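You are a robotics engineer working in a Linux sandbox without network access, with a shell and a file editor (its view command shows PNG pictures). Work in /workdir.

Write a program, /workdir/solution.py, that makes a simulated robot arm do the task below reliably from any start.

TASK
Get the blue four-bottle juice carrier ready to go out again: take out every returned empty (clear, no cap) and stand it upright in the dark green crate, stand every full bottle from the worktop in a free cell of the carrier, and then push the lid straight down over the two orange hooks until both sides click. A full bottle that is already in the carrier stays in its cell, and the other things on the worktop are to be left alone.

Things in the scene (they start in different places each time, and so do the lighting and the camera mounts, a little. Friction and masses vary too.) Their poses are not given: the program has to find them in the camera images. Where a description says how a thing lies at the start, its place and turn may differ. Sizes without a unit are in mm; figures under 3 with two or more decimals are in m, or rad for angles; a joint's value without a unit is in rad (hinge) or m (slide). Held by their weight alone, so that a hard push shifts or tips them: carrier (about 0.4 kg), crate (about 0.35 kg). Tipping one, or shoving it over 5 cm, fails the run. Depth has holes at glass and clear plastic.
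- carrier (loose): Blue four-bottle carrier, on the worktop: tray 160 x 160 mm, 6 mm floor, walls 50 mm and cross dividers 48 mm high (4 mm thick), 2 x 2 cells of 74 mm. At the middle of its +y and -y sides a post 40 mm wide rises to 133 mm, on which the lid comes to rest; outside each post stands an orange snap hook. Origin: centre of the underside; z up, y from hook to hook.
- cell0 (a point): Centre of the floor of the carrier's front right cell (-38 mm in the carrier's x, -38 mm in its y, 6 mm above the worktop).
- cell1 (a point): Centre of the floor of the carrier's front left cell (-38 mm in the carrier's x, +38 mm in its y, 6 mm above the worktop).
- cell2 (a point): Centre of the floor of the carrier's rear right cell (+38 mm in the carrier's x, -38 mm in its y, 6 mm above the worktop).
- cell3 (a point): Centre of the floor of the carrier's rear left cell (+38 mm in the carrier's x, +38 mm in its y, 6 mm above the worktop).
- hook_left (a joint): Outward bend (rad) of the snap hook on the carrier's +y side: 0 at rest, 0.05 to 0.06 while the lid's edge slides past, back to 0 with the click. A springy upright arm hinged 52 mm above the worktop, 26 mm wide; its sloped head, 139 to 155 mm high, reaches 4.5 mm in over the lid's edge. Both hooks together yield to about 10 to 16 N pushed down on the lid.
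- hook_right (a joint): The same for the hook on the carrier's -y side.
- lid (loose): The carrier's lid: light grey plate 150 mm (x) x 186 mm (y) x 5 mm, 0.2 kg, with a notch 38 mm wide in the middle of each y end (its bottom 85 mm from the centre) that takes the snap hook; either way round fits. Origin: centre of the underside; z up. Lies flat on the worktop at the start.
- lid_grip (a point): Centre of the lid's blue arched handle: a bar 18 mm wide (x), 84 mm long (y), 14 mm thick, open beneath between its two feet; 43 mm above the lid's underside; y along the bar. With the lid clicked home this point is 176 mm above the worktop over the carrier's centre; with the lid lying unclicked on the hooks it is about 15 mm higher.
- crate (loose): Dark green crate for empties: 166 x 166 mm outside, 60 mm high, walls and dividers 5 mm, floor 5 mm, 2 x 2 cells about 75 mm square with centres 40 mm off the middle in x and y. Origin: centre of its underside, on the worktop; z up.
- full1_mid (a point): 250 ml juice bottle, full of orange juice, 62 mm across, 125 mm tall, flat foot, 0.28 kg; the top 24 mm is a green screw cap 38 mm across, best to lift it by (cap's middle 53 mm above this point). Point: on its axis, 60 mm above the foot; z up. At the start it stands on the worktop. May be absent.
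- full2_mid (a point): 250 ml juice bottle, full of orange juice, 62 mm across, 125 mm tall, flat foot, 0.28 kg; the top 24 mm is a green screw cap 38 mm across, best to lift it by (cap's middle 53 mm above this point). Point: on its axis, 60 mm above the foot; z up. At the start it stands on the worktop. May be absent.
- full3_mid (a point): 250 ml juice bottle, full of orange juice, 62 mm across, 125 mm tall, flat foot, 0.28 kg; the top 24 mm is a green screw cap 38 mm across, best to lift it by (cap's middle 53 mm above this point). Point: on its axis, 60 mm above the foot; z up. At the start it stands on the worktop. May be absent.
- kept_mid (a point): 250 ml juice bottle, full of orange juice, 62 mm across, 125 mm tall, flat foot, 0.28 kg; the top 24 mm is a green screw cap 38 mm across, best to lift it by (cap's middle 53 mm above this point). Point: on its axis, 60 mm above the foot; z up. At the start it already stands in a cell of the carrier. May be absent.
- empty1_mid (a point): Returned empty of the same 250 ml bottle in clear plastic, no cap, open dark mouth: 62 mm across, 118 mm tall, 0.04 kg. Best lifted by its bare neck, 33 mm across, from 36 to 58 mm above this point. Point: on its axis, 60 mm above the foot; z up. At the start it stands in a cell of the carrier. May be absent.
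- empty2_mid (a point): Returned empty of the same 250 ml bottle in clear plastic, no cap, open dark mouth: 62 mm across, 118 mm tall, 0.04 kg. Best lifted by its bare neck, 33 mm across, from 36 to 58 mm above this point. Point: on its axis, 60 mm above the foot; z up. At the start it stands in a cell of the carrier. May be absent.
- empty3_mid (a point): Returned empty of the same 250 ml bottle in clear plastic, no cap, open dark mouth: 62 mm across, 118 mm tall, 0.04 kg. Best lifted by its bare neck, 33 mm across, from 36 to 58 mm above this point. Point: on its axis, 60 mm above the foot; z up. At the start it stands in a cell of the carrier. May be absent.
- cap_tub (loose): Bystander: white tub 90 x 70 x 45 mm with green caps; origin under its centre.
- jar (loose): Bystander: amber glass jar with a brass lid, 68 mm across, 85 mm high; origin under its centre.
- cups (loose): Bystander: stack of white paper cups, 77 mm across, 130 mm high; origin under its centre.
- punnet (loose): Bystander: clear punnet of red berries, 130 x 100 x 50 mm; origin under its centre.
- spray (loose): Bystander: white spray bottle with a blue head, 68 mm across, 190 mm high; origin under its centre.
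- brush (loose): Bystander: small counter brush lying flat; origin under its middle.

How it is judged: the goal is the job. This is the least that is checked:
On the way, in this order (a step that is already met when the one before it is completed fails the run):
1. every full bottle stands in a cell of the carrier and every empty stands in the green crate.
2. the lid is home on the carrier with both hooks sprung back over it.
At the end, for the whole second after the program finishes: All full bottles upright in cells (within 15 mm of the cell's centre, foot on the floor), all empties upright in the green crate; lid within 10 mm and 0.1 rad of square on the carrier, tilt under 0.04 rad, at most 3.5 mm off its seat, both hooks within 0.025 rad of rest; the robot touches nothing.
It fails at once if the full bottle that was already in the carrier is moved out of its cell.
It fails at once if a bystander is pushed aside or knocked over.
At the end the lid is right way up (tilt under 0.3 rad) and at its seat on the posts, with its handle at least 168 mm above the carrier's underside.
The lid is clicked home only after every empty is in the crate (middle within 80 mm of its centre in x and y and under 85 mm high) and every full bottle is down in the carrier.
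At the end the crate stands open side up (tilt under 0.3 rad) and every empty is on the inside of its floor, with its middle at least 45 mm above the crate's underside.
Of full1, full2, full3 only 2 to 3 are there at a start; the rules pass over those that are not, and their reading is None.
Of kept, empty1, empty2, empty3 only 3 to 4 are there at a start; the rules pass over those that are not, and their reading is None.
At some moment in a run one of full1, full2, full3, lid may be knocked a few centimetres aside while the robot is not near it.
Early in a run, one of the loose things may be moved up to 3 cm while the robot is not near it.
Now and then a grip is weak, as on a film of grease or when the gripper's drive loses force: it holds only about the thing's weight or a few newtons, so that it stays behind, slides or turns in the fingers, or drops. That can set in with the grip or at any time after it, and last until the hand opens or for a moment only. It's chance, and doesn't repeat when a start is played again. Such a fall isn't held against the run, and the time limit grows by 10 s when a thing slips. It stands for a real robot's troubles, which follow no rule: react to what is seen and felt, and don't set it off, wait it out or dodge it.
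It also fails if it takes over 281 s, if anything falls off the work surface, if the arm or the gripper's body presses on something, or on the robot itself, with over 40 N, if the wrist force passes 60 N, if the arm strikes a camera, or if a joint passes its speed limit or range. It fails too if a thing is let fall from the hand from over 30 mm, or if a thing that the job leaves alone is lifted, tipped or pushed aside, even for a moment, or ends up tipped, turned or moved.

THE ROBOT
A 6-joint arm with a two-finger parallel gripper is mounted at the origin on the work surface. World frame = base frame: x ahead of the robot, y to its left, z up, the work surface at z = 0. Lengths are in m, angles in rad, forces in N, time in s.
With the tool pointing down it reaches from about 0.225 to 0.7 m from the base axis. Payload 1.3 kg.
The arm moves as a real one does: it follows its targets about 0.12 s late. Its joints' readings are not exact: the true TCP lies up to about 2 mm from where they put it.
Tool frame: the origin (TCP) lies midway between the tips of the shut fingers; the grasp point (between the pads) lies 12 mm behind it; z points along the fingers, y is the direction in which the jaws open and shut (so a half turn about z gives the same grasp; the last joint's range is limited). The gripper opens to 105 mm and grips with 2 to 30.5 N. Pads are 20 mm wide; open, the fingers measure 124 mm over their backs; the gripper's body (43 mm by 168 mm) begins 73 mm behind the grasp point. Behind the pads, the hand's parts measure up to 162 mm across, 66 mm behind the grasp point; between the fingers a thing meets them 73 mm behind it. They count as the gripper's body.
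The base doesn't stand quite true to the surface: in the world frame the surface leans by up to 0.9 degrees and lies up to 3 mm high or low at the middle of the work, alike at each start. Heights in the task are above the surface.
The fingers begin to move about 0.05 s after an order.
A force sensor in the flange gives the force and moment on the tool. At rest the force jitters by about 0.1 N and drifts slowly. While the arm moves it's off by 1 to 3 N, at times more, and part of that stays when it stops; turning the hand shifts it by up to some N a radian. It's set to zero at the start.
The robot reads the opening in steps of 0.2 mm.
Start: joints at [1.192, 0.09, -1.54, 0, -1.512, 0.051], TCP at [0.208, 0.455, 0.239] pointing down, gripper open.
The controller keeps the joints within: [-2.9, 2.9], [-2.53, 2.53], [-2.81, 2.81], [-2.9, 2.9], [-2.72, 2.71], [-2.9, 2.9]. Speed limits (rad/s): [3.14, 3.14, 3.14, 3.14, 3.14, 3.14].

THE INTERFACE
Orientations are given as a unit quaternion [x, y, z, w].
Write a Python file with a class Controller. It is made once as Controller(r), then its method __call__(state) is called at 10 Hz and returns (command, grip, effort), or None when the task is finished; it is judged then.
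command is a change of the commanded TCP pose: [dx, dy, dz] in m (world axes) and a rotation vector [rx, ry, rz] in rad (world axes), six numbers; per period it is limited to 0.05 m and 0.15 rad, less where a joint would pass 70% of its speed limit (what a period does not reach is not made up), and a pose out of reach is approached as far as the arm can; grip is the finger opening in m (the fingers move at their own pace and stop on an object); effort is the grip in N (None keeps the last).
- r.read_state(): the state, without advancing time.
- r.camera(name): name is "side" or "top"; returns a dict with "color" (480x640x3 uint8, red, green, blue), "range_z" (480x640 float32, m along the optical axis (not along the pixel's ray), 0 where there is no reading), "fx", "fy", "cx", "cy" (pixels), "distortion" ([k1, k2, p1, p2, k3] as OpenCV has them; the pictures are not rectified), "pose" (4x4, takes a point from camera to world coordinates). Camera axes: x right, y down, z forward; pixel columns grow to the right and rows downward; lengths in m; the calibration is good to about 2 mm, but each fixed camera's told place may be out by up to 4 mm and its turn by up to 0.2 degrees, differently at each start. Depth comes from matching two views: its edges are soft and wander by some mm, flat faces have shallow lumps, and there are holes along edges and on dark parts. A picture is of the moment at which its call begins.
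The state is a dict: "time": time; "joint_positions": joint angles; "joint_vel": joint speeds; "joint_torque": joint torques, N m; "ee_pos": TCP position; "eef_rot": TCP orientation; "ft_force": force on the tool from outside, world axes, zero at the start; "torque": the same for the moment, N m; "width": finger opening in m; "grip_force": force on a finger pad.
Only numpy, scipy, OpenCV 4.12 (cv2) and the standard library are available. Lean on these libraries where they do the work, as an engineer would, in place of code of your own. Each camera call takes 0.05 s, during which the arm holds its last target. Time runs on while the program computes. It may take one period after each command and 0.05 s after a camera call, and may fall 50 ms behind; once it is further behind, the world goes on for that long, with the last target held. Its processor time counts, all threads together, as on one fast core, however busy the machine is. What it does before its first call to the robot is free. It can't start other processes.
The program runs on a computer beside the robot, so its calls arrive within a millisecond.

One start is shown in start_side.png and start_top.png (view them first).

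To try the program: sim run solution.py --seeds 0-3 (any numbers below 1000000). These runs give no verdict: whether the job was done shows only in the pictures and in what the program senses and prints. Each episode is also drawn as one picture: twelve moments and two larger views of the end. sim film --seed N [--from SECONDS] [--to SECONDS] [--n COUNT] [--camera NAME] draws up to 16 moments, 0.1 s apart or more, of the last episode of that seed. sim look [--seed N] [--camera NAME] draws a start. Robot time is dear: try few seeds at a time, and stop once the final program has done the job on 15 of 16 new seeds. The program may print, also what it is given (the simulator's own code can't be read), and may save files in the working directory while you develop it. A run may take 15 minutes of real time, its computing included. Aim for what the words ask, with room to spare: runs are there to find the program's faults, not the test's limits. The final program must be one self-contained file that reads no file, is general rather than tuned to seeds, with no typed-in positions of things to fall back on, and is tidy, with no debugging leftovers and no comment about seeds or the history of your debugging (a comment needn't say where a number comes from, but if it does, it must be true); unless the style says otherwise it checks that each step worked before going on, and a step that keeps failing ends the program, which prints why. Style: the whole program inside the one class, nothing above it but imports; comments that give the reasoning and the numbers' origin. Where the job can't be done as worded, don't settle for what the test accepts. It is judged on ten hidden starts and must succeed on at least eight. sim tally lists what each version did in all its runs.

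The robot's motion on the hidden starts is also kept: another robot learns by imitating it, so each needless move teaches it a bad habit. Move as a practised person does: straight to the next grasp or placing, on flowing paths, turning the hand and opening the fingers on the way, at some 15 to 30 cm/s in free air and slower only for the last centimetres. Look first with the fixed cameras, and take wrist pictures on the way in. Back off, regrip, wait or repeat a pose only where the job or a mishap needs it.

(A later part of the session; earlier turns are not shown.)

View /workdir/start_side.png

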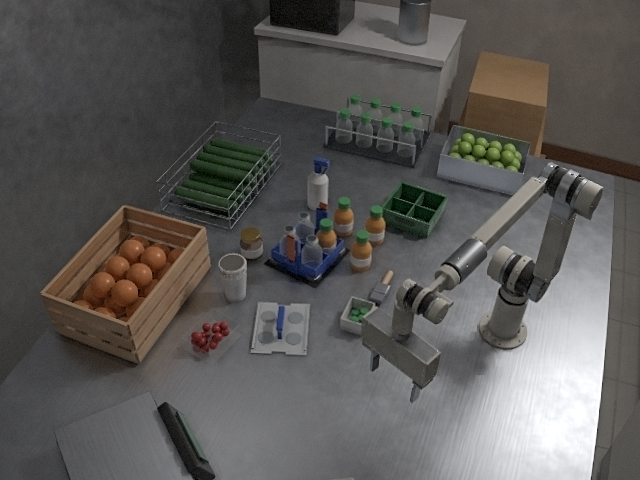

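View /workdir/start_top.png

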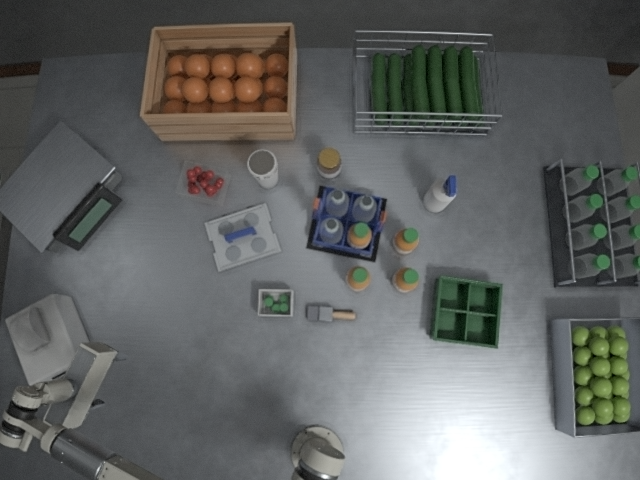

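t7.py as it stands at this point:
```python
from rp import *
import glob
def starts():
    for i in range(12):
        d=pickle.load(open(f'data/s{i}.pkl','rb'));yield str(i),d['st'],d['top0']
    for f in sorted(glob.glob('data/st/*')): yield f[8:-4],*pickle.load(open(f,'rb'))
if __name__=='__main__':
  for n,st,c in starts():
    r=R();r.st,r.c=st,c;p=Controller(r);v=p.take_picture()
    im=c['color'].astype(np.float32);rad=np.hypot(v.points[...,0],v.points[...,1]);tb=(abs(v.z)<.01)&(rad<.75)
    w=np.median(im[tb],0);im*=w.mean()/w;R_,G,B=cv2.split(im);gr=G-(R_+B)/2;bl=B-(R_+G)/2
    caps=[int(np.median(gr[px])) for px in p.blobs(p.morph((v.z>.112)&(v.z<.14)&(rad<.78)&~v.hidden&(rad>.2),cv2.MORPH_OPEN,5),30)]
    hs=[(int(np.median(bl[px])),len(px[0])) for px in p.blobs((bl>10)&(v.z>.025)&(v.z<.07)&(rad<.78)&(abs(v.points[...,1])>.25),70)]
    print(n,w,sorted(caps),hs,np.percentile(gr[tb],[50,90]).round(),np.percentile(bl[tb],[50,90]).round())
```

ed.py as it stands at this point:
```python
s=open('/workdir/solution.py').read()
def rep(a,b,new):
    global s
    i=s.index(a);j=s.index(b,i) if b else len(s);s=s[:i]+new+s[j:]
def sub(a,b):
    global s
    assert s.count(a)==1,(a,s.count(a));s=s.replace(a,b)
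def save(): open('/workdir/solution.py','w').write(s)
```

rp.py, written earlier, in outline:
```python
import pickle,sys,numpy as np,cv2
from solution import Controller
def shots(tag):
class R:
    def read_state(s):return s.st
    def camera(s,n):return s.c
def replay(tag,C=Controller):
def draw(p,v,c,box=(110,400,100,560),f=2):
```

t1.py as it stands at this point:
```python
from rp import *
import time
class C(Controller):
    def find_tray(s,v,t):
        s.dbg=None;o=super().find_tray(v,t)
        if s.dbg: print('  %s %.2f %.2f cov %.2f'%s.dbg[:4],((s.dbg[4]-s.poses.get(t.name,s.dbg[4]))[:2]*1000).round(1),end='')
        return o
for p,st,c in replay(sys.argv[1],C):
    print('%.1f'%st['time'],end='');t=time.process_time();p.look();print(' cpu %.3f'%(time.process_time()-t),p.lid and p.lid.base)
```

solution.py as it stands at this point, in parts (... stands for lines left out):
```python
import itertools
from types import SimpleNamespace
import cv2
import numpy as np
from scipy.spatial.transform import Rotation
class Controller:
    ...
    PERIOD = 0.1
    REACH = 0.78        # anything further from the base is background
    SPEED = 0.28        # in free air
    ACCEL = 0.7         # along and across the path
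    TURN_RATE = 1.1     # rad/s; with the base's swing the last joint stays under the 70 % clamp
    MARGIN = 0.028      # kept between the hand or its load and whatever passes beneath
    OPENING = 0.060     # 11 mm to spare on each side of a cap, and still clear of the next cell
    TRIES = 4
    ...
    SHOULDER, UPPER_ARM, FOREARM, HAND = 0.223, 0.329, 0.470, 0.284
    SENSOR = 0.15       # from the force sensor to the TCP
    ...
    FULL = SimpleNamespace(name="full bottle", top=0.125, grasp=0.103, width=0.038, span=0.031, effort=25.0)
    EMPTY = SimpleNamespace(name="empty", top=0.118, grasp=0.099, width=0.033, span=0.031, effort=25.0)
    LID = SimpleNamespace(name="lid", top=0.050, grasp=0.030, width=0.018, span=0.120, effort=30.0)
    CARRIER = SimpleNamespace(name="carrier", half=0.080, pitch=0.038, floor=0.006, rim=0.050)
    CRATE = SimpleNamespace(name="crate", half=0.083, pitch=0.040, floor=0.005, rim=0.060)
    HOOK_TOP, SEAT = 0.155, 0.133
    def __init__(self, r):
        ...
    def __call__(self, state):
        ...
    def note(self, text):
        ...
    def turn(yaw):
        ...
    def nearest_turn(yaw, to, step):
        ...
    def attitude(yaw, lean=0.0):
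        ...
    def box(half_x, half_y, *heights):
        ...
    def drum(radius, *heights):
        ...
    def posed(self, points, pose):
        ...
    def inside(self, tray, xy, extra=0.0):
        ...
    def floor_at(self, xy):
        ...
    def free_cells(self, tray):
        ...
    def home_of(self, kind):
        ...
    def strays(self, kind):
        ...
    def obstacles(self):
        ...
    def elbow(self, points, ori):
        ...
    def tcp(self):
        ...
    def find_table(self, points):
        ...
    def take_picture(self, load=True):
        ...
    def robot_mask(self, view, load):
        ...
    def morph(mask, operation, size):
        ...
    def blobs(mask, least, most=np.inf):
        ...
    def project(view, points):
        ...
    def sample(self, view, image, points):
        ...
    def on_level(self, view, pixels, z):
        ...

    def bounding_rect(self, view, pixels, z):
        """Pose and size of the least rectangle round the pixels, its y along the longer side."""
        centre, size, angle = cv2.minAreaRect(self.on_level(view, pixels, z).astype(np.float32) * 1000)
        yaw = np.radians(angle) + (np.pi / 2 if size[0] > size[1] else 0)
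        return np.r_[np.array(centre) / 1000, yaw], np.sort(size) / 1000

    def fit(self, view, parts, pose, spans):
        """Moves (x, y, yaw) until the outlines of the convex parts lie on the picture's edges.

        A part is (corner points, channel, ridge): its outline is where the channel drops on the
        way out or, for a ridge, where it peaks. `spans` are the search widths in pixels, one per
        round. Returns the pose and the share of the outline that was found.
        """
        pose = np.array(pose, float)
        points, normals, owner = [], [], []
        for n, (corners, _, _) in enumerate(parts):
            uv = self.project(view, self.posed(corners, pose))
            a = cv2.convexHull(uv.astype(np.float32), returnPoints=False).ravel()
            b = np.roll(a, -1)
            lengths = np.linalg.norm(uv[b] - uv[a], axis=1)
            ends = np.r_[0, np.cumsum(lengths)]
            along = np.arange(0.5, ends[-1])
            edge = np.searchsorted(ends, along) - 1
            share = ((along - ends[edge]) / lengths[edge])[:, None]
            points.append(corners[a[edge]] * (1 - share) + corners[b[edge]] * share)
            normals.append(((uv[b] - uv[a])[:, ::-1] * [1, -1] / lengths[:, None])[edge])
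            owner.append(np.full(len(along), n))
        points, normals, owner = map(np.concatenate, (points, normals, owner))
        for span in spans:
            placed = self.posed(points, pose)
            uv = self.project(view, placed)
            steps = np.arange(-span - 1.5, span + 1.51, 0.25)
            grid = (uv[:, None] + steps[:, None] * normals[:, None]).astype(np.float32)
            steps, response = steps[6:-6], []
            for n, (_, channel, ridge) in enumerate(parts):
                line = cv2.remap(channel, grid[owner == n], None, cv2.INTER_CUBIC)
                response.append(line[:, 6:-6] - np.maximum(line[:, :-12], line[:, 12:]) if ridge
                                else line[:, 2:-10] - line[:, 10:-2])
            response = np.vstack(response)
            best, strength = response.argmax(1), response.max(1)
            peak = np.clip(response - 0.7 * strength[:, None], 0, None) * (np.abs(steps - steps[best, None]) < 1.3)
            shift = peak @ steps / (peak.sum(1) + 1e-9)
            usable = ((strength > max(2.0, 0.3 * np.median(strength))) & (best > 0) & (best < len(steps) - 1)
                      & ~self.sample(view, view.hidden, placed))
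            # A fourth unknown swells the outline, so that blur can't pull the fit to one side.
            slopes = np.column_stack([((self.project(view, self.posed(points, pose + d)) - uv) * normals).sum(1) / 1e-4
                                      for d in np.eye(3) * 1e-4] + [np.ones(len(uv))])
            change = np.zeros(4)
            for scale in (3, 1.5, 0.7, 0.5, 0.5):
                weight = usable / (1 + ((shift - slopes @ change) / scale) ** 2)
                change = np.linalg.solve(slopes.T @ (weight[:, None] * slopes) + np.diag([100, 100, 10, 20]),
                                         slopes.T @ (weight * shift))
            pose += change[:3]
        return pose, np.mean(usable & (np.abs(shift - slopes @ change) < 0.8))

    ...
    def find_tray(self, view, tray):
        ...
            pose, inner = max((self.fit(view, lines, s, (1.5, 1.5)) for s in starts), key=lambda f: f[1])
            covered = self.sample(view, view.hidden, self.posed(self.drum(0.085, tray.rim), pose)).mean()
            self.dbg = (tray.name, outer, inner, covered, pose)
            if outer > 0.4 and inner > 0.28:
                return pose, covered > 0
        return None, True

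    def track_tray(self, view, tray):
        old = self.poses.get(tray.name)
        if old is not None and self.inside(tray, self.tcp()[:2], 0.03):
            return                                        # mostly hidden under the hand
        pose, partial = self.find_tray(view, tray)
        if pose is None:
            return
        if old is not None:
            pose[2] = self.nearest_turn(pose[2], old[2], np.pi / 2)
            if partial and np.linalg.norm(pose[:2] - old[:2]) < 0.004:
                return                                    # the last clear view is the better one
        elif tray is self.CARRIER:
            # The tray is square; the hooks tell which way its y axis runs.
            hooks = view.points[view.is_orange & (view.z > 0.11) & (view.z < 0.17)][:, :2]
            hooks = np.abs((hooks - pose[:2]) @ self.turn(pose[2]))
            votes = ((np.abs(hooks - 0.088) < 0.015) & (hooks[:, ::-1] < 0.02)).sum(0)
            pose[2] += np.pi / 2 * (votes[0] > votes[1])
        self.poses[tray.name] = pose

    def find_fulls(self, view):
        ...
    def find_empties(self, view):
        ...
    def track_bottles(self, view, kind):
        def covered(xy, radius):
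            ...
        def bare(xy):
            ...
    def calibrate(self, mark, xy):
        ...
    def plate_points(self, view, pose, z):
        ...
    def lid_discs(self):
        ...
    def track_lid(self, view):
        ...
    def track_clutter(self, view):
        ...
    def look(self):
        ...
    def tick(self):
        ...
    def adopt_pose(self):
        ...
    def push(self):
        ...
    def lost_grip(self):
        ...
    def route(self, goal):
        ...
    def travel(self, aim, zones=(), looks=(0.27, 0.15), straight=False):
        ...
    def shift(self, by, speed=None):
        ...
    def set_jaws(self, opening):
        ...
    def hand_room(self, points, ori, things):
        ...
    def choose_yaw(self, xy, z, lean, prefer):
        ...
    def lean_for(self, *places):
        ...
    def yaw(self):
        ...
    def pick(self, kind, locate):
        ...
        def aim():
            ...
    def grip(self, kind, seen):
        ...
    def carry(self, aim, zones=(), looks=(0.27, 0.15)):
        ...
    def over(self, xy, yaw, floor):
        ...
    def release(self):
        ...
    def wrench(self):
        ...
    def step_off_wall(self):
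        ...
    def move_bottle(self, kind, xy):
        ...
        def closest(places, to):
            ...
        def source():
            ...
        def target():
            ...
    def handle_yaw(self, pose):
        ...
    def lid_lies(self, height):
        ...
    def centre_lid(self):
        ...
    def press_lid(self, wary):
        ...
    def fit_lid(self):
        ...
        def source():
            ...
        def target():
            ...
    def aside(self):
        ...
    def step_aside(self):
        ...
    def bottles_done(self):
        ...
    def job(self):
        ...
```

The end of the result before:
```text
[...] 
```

```bash
cd /workdir; cat > t9.py <<'E'
from t7 import *
def ortho(p,v,c,pose,z,half=.11,res=.0007,L=(.078,)):
    g=np.arange(-half,half,res)+res/2;X,Y=np.meshgrid(g,g)
    uv=p.project(v,p.posed(np.c_[X.ravel(),Y.ravel(),np.full(X.size,z)],pose)).reshape(len(g),len(g),2).astype(np.float32)
    im=cv2.convertScaleAbs(cv2.remap(c['color'][...,::-1].copy(),uv,None,cv2.INTER_CUBIC),alpha=1.8)
    for l in(-.078,0,.078):
        k=int((l+half)/res);im[::5,k]=im[k,::5]=(0,0,255)
    return im
A=[];B=[]
for n,st,c in starts():
    a=n in'357518 335455 339298 355768 355003 361611'.split();b=n in'330547 355768 355166 333178 347980 354355'.split()
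    if a or b:
        r=R();r.st,r.c=st,c;p=Controller(r);v=p.look()
        if a:A.append(ortho(p,v,c,p.poses['carrier'],.05))
        if b:B.append(ortho(p,v,c,p.poses['crate'],.06))
cv2.imwrite('pics/f.png',np.vstack([np.hstack(A),np.hstack(B)]))
E
python3 t9.py
```

View /workdir/pics/f.png

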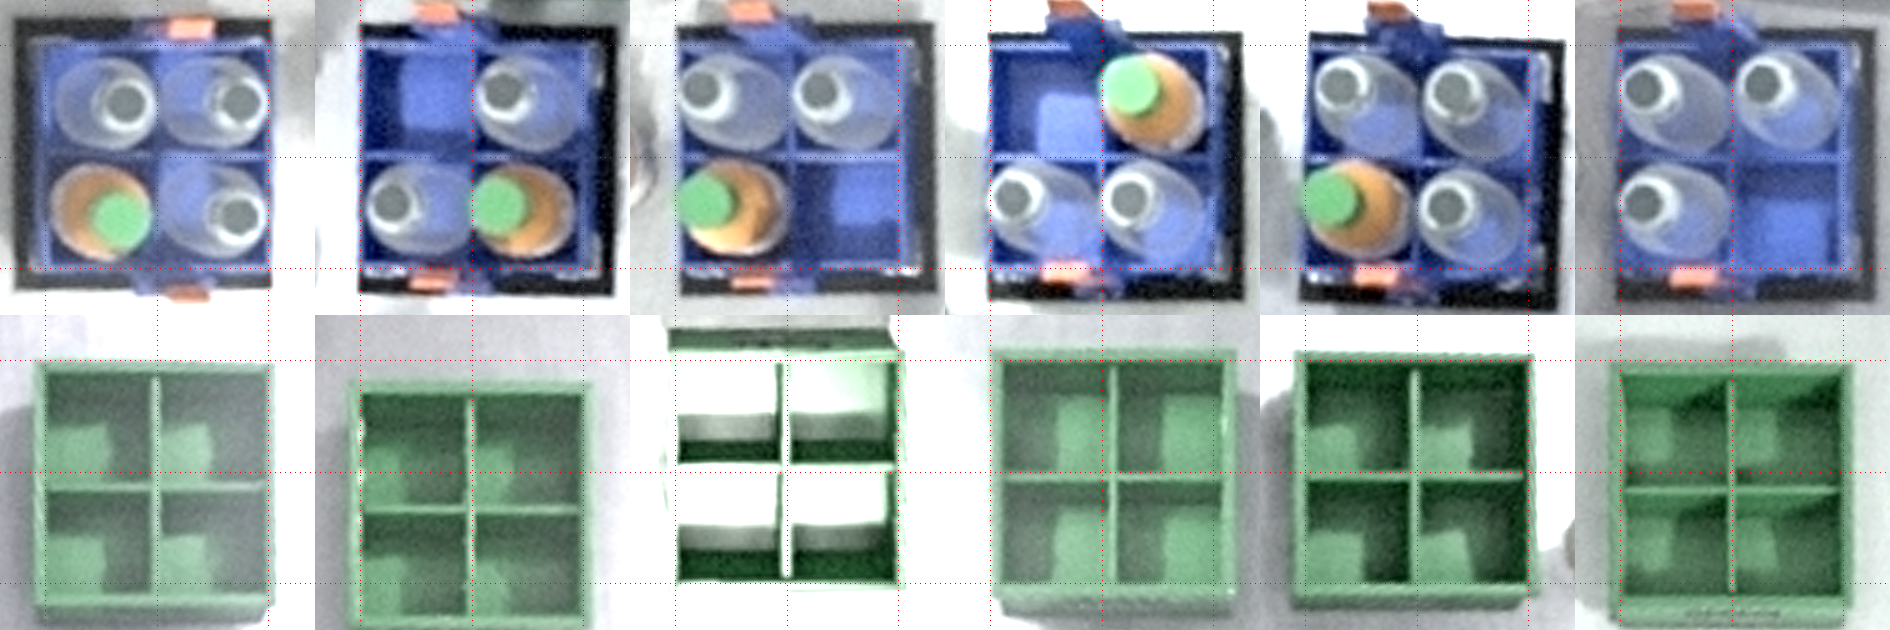

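```bash
cd /workdir; python3 - <<'E'
from ed import *
rep('    def fit(self','    def track_tray','''    def outline(self, view, parts, pose):
        """Points a pixel apart on the outlines of convex parts, their outward normals and their part.

        A part is (corner points, channel, ridge): its outline is where the channel drops on the
        way out or, for a ridge, where it peaks.
        """
        points, normals, owner = [], [], []
        for n, (corners, _, _) in enumerate(parts):
            uv = self.project(view, self.posed(corners, pose))
            a = cv2.convexHull(uv.astype(np.float32), returnPoints=False).ravel()
            b = np.roll(a, -1)
            lengths = np.linalg.norm(uv[b] - uv[a], axis=1)
            ends = np.r_[0, np.cumsum(lengths)]
            along = np.arange(0.5, ends[-1])
            edge = np.searchsorted(ends, along) - 1
            share = ((along - ends[edge]) / lengths[edge])[:, None]
            points.append(corners[a[edge]] * (1 - share) + corners[b[edge]] * share)
            normals.append(((uv[b] - uv[a])[:, ::-1] * [1, -1] / lengths[:, None])[edge])
            owner.append(np.full(len(along), n))
        return tuple(map(np.concatenate, (points, normals, owner)))

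    def probe(self, view, parts, outline, pose, span):
        """Scans `span` pixels to each side of the outline.

        Returns the steps across it, the edge strength per point and step, how far each point
        moves across with x, y and yaw, and whether it is in sight.
        """
        points, normals, owner = outline
        placed = self.posed(points, pose)
        uv = self.project(view, placed)
        steps = np.arange(-span - 1.5, span + 1.51, 0.25)
        grid = (uv[:, None] + steps[:, None] * normals[:, None]).astype(np.float32)
        response = []
        for n, (_, channel, ridge) in enumerate(parts):
            line = cv2.remap(channel, grid[owner == n], None, cv2.INTER_CUBIC)
            response.append(line[:, 6:-6] - np.maximum(line[:, :-12], line[:, 12:]) if ridge
                            else line[:, 2:-10] - line[:, 10:-2])
        slopes = np.column_stack([((self.project(view, self.posed(points, pose + d)) - uv) * normals).sum(1) / 1e-4
                                  for d in np.eye(3) * 1e-4])
        return steps[6:-6], np.vstack(response), slopes, ~self.sample(view, view.hidden, placed)

    def search(self, view, parts, pose):
        """Tries all poses within 35 mm and 0.12 rad; returns the best and its share of the votes.

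        A point's vote is capped, so that a few glaring edges can't outvote many faint ones.
        """
        outline = tuple(a[::4] for a in self.outline(view, parts, pose))
        steps, response, slopes, visible = self.probe(view, parts, outline, pose, 28)
        if visible.mean() < 0.5:
            return pose, 0.0
        votes = np.clip(response[visible] / 8, 0, 1)
        moves = np.mgrid[-0.035:0.035:29j, -0.035:0.035:29j, -0.12:0.12:9j].reshape(3, -1)
        columns = (4 * slopes[visible].astype(np.float32) @ moves.astype(np.float32) + len(steps) / 2).astype(int)
        score = np.take_along_axis(votes, np.clip(columns, 0, len(steps) - 1), 1).mean(0)
        return pose + moves[:, score.argmax()], score.max()

    def fit(self, view, parts, pose, spans):
        """Moves (x, y, yaw) until the parts' outlines lie on the picture's edges, by robust least squares.

        `spans` are the search widths in pixels, one per round. Returns the pose and the share of
        the outline that was found.
        """
        pose = np.array(pose, float)
        outline = self.outline(view, parts, pose)
        for span in spans:
            steps, response, slopes, visible = self.probe(view, parts, outline, pose, span)
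            best, strength = response.argmax(1), response.max(1)
            peak = np.clip(response - 0.7 * strength[:, None], 0, None) * (np.abs(steps - steps[best, None]) < 1.3)
            shift = peak @ steps / (peak.sum(1) + 1e-9)
            usable = visible & (strength > max(2.0, 0.3 * np.median(strength))) & (best > 0) & (best < len(steps) - 1)
            # A fourth unknown swells the outline, so that blur can't pull the fit to one side.
            slopes, change = np.c_[slopes, np.ones(len(slopes))], np.zeros(4)
            for scale in (3, 1.5, 0.7, 0.5, 0.5):
                weight = usable / (1 + ((shift - slopes @ change) / scale) ** 2)
                change = np.linalg.solve(slopes.T @ (weight[:, None] * slopes) + np.diag([100, 100, 10, 20]),
                                         slopes.T @ (weight * shift))
            pose += change[:3]
        return pose, np.mean(usable & (np.abs(shift - slopes @ change) < 0.8))

    # ------------------------------------------------------------------ finding things

    def find_tray(self, view, tray):
        """Searches round the last known pose, then round each large patch of the tray's colour."""
        if tray is self.CARRIER:
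            mask, colour = view.is_blue, view.blue
            # The walls' tops catch the light: one loop of bright lines round each cell.
            lines = [(self.box(0.039, 0.039, 0.049) + centre, view.b, True) for centre in self.box(0.039, 0.039, 0.0)]
        else:
            mask, colour = view.is_green, view.green
            # The rim's inner edge, and the dividers (52 mm high in rectified pictures).
            lines = [(self.box(0.078, 0.078, tray.rim), view.dark, False),
                     (self.box(0.075, 1e-4, 0.052), view.g, True), (self.box(1e-4, 0.075, 0.052), view.g, True)]

        def guesses():
            if tray.name in self.poses:
                yield self.poses[tray.name]
            for pixels in self.blobs(self.morph(mask & (view.z < 0.07) & ~view.hidden, cv2.MORPH_CLOSE, 9), 700):
                rect, size = self.bounding_rect(view, pixels, 0.035)
                if np.hypot(*rect[:2]) < self.REACH and 0.14 < size[0] and size[1] < 0.24:
                    yield rect

        for guess in guesses():
            pose, score = self.search(view, lines + [(self.box(tray.half, tray.half, 0.012, tray.rim), colour, False)], guess)
            self.dbg = (tray.name, score, 0, 0, pose)
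            if score > 0.2:
                pose, found = self.fit(view, lines, pose, (1.5, 1.5))
                self.dbg = (tray.name, score, found, self.sample(view, view.hidden, self.posed(self.drum(0.085, tray.rim), pose)).mean(), pose)
                return pose
        return None

''')
sub("pose, partial = self.find_tray(view, tray)","pose = self.find_tray(view, tray)")
sub("            if partial and np","            partial = self.sample(view, view.hidden, self.posed(self.drum(0.085, tray.rim), pose)).any()\n            if partial and np")
save()
E
cat > t9.py <<'E'
from t7 import *
def ortho(p,v,c,pose,z,half=.1,res=.0012):
    pose=pose.copy();pose[2]=p.nearest_turn(pose[2],0,np.pi/2)
    g=np.arange(-half,half,res)+res/2;X,Y=np.meshgrid(g,g)
    uv=p.project(v,p.posed(np.c_[X.ravel(),Y.ravel(),np.full(X.size,z)],pose)).reshape(len(g),len(g),2).astype(np.float32)
    im=cv2.remap(c['color'][...,::-1].copy(),uv,None,cv2.INTER_CUBIC);im=cv2.convertScaleAbs(im,alpha=110/np.median(im.max(2)))
    for l in(-.078,0,.078):
        k=int((l+half)/res);im[::6,k]=im[k,::6]=(0,0,255)
    return im
class C(Controller):
    def find_tray(s,v,t):
        o=super().find_tray(v,t);s.sc[t.name]=s.dbg[1:3];return o
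A=[];B=[]
for n,st,c in starts():
    r=R();r.st,r.c=st,c;p=C(r);p.sc={};v=p.look()
    for L,k,z in((A,'carrier',.05),(B,'crate',.056)):
        im=ortho(p,v,c,p.poses[k],z);cv2.putText(im,'%.2f %.2f'%p.sc[k],(2,11),0,.4,(0,255,255));L.append((p.sc[k][0],im))
for L,f in((A,'a'),(B,'b')):
    L=[x[1] for x in sorted(L,key=lambda x:x[0])];L+=[L[0]*0]*4
    cv2.imwrite(f'pics/{f}.png',np.vstack([np.hstack(L[i:i+11]) for i in range(0,66,11)]))
E
python3 t9.py
```

View /workdir/pics/a.png

View /workdir/pics/b.png

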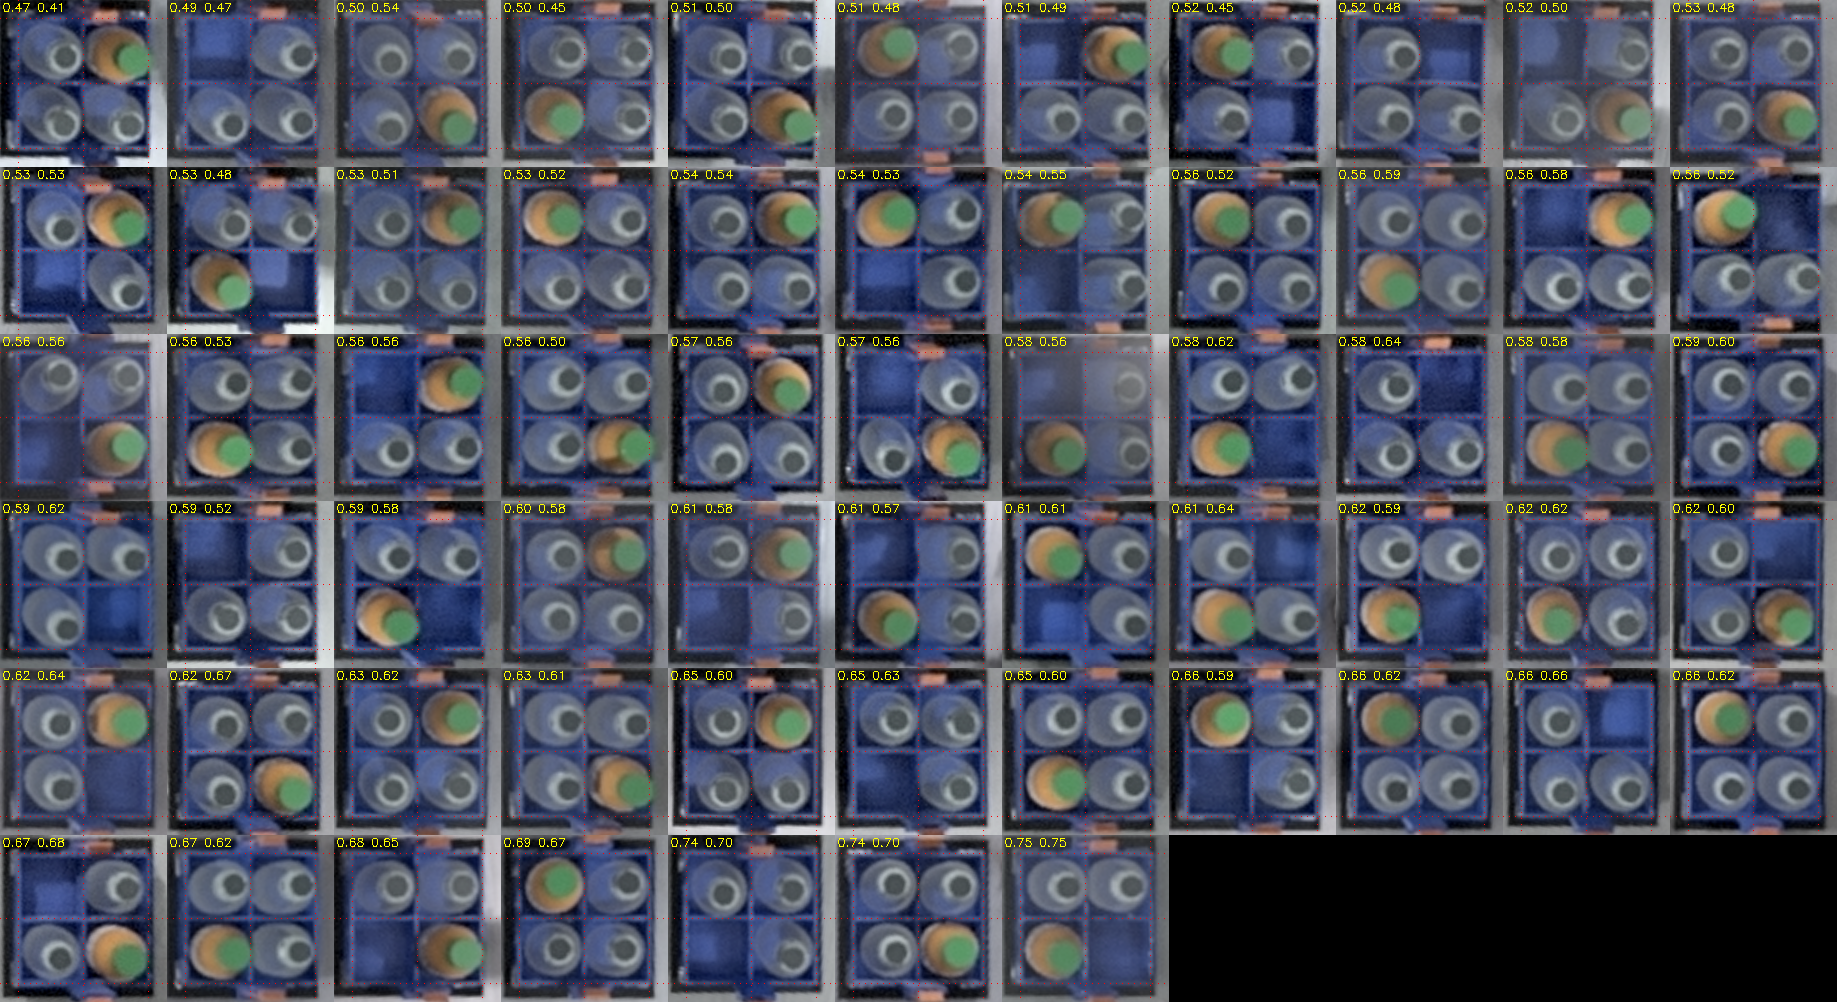

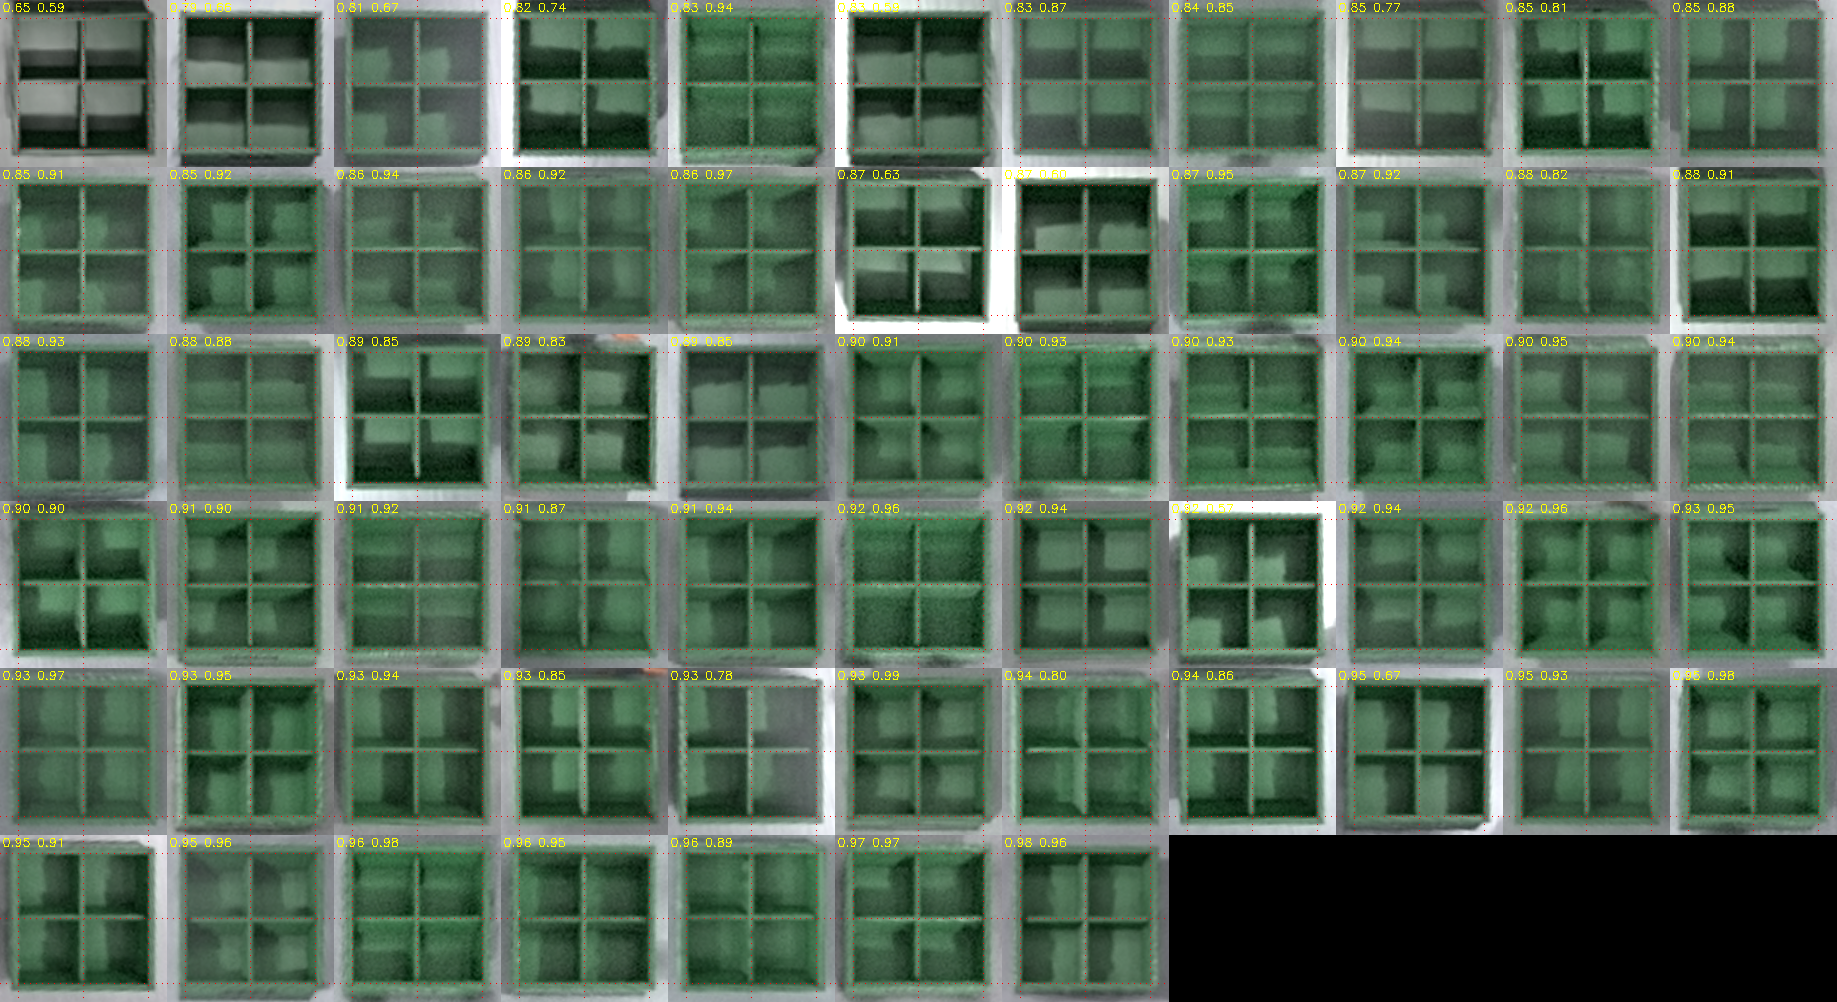

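```bash
cd /workdir; cat > t1.py <<'E'
from rp import *
import time
class C(Controller):
    def find_tray(s,v,t):
        s.dbg=None;o=super().find_tray(v,t)
        if s.dbg and s.dbg[1]>0:
            d=(s.dbg[4]-s.poses.get(t.name,s.dbg[4]))*1000
            if np.linalg.norm(d[:2])>1.2 or abs(d[2])>12 or s.dbg[1]<.42: print('%.1f'%s.state['time'],'  %s %.2f %.2f cov %.2f'%s.dbg[:4],d.round(1),'lid' if s.lid and s.lid.base[2]>.1 else '')
        return o
for tag in sys.argv[1:]:
  T=[];print(tag)
  for p,st,c in replay(tag,C):
    t=time.process_time();p.look();T.append(time.process_time()-t)
  print('cpu',np.median(T),max(T[1:]))
E
python3 t1.py 338551 332398 360447 320802 354434 343082 353880 334797 361611 356727
```

```text
338551
32.1   carrier 0.42 0.37 cov 0.10 [ 1.5  6.1 97.9] 
36.4   carrier 0.15 0.00 cov 0.00 [ -2.5  20.  -90. ] 
cpu 0.41093099250000087 0.5205917100000006
332398
38.2   carrier 0.24 0.25 cov 0.00 [-0.5  1.1  3.3] 
cpu 0.34413441799999944 0.5406554510000028
360447
1.7   crate 0.85 0.55 cov 0.40 [-1.6  0.1  7.1] 
14.3   crate 0.71 0.56 cov 0.00 [ -2.   -0.2 -14.7] 
21.2   carrier 0.59 0.59 cov 0.10 [  2.5  11.6 -76.3] 
35.8   crate 0.71 0.59 cov 0.00 [-1.2 -0.1 -3.2] 
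39.6   crate 0.69 0.54 cov 0.00 [ -2.1  -0.  -11.4] 
41.5   crate 0.73 0.59 cov 0.00 [ 1.4 -0.1  8.3] 
50.1   carrier 0.25 0.25 cov 0.00 [-1.5 -7.9  8.1] 
cpu 0.35833519299999494 0.49524746799999875
320802
30.1   crate 0.76 0.45 cov 0.55 [   0.1   -0.1 1571.5] 
32.3   carrier 0.64 0.67 cov 0.00 [-8.  -3.9 -5. ] 
47.9   carrier 0.23 0.27 cov 0.00 [-1.5 -6.3 -5.5] 
cpu 0.3679102609999987 0.4773349840000023
354434
39.9   carrier 0.25 0.25 cov 0.00 [-1.4  1.3 19.8] 
cpu 0.32455464400000267 0.5018840489999974
343082
12.3   carrier 0.55 0.34 cov 0.45 [ 0.4  0.4 12.9] 
34.1   carrier 0.41 0.44 cov 0.00 [-0.9 -0.4 -6.6] 
53.1   carrier 0.28 0.28 cov 0.00 [-0.4 -1.8 -6.8] 
cpu 0.36686115700000244 0.5181438420000006
353880
8.4   crate 0.66 0.42 cov 0.50 [  -0.1    0.7 1567.5] 
56.3   carrier 0.24 0.29 cov 0.00 [  1.6  -1.4 -12.5] 
cpu 0.3642694130000024 0.5401336740000033
334797
49.4   carrier 0.23 0.26 cov 0.00 [ 0.2 -1.6 -9.2] 
cpu 0.3936573579999987 0.5063942889999993
361611
6.5   carrier 0.48 0.50 cov 0.00 [-1.4 -0.2  1.3] 
14.2   carrier 0.65 0.68 cov 0.00 [-0.4 -0.4 23.5] 
44.6   carrier 0.22 0.42 cov 0.00 [27.5 26.8 13.9] 
46.0   carrier 0.21 0.35 cov 0.00 [ -0.1  -2.5 -22.8] lid
47.0   carrier 0.22 0.41 cov 0.00 [ 0.6 18.3 25.8] lid
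47.5   carrier 0.20 0.00 cov 0.00 [  0. -20. -30.] lid
51.9   carrier 0.19 0.00 cov 0.00 [-32.5 -17.5 -30. ] lid
53.2   carrier 0.20 0.00 cov 0.00 [-30.  35. -60.] lid
53.2   crate 0.62 0.61 cov 0.00 [-0.2  7.6  4.7] lid
54.2   carrier 0.19 0.00 cov 0.00 [-32.5  27.5 -90. ] lid
54.7   carrier 0.20 0.24 cov 0.00 [-31.8 -16.9 -20.9] lid
56.0   crate 0.65 0.61 cov 0.00 [ 0.2 -7.7 -5.1] lid
60.6   carrier 0.27 0.40 cov 0.00 [ 30.9 -21.6  20. ] lid
62.0   carrier 0.21 0.23 cov 0.00 [-34.3  -8.2 -29.2] lid
cpu 0.2961915289999979 0.4891551719999825
356727
16.7   carrier 0.59 0.55 cov 0.25 [-0.4  0.  14.7] 
36.3   carrier 0.49 0.54 cov 0.00 [13.3 -2.  -8.7] 
cpu 0.3575085310000077 0.5812685230000056
```

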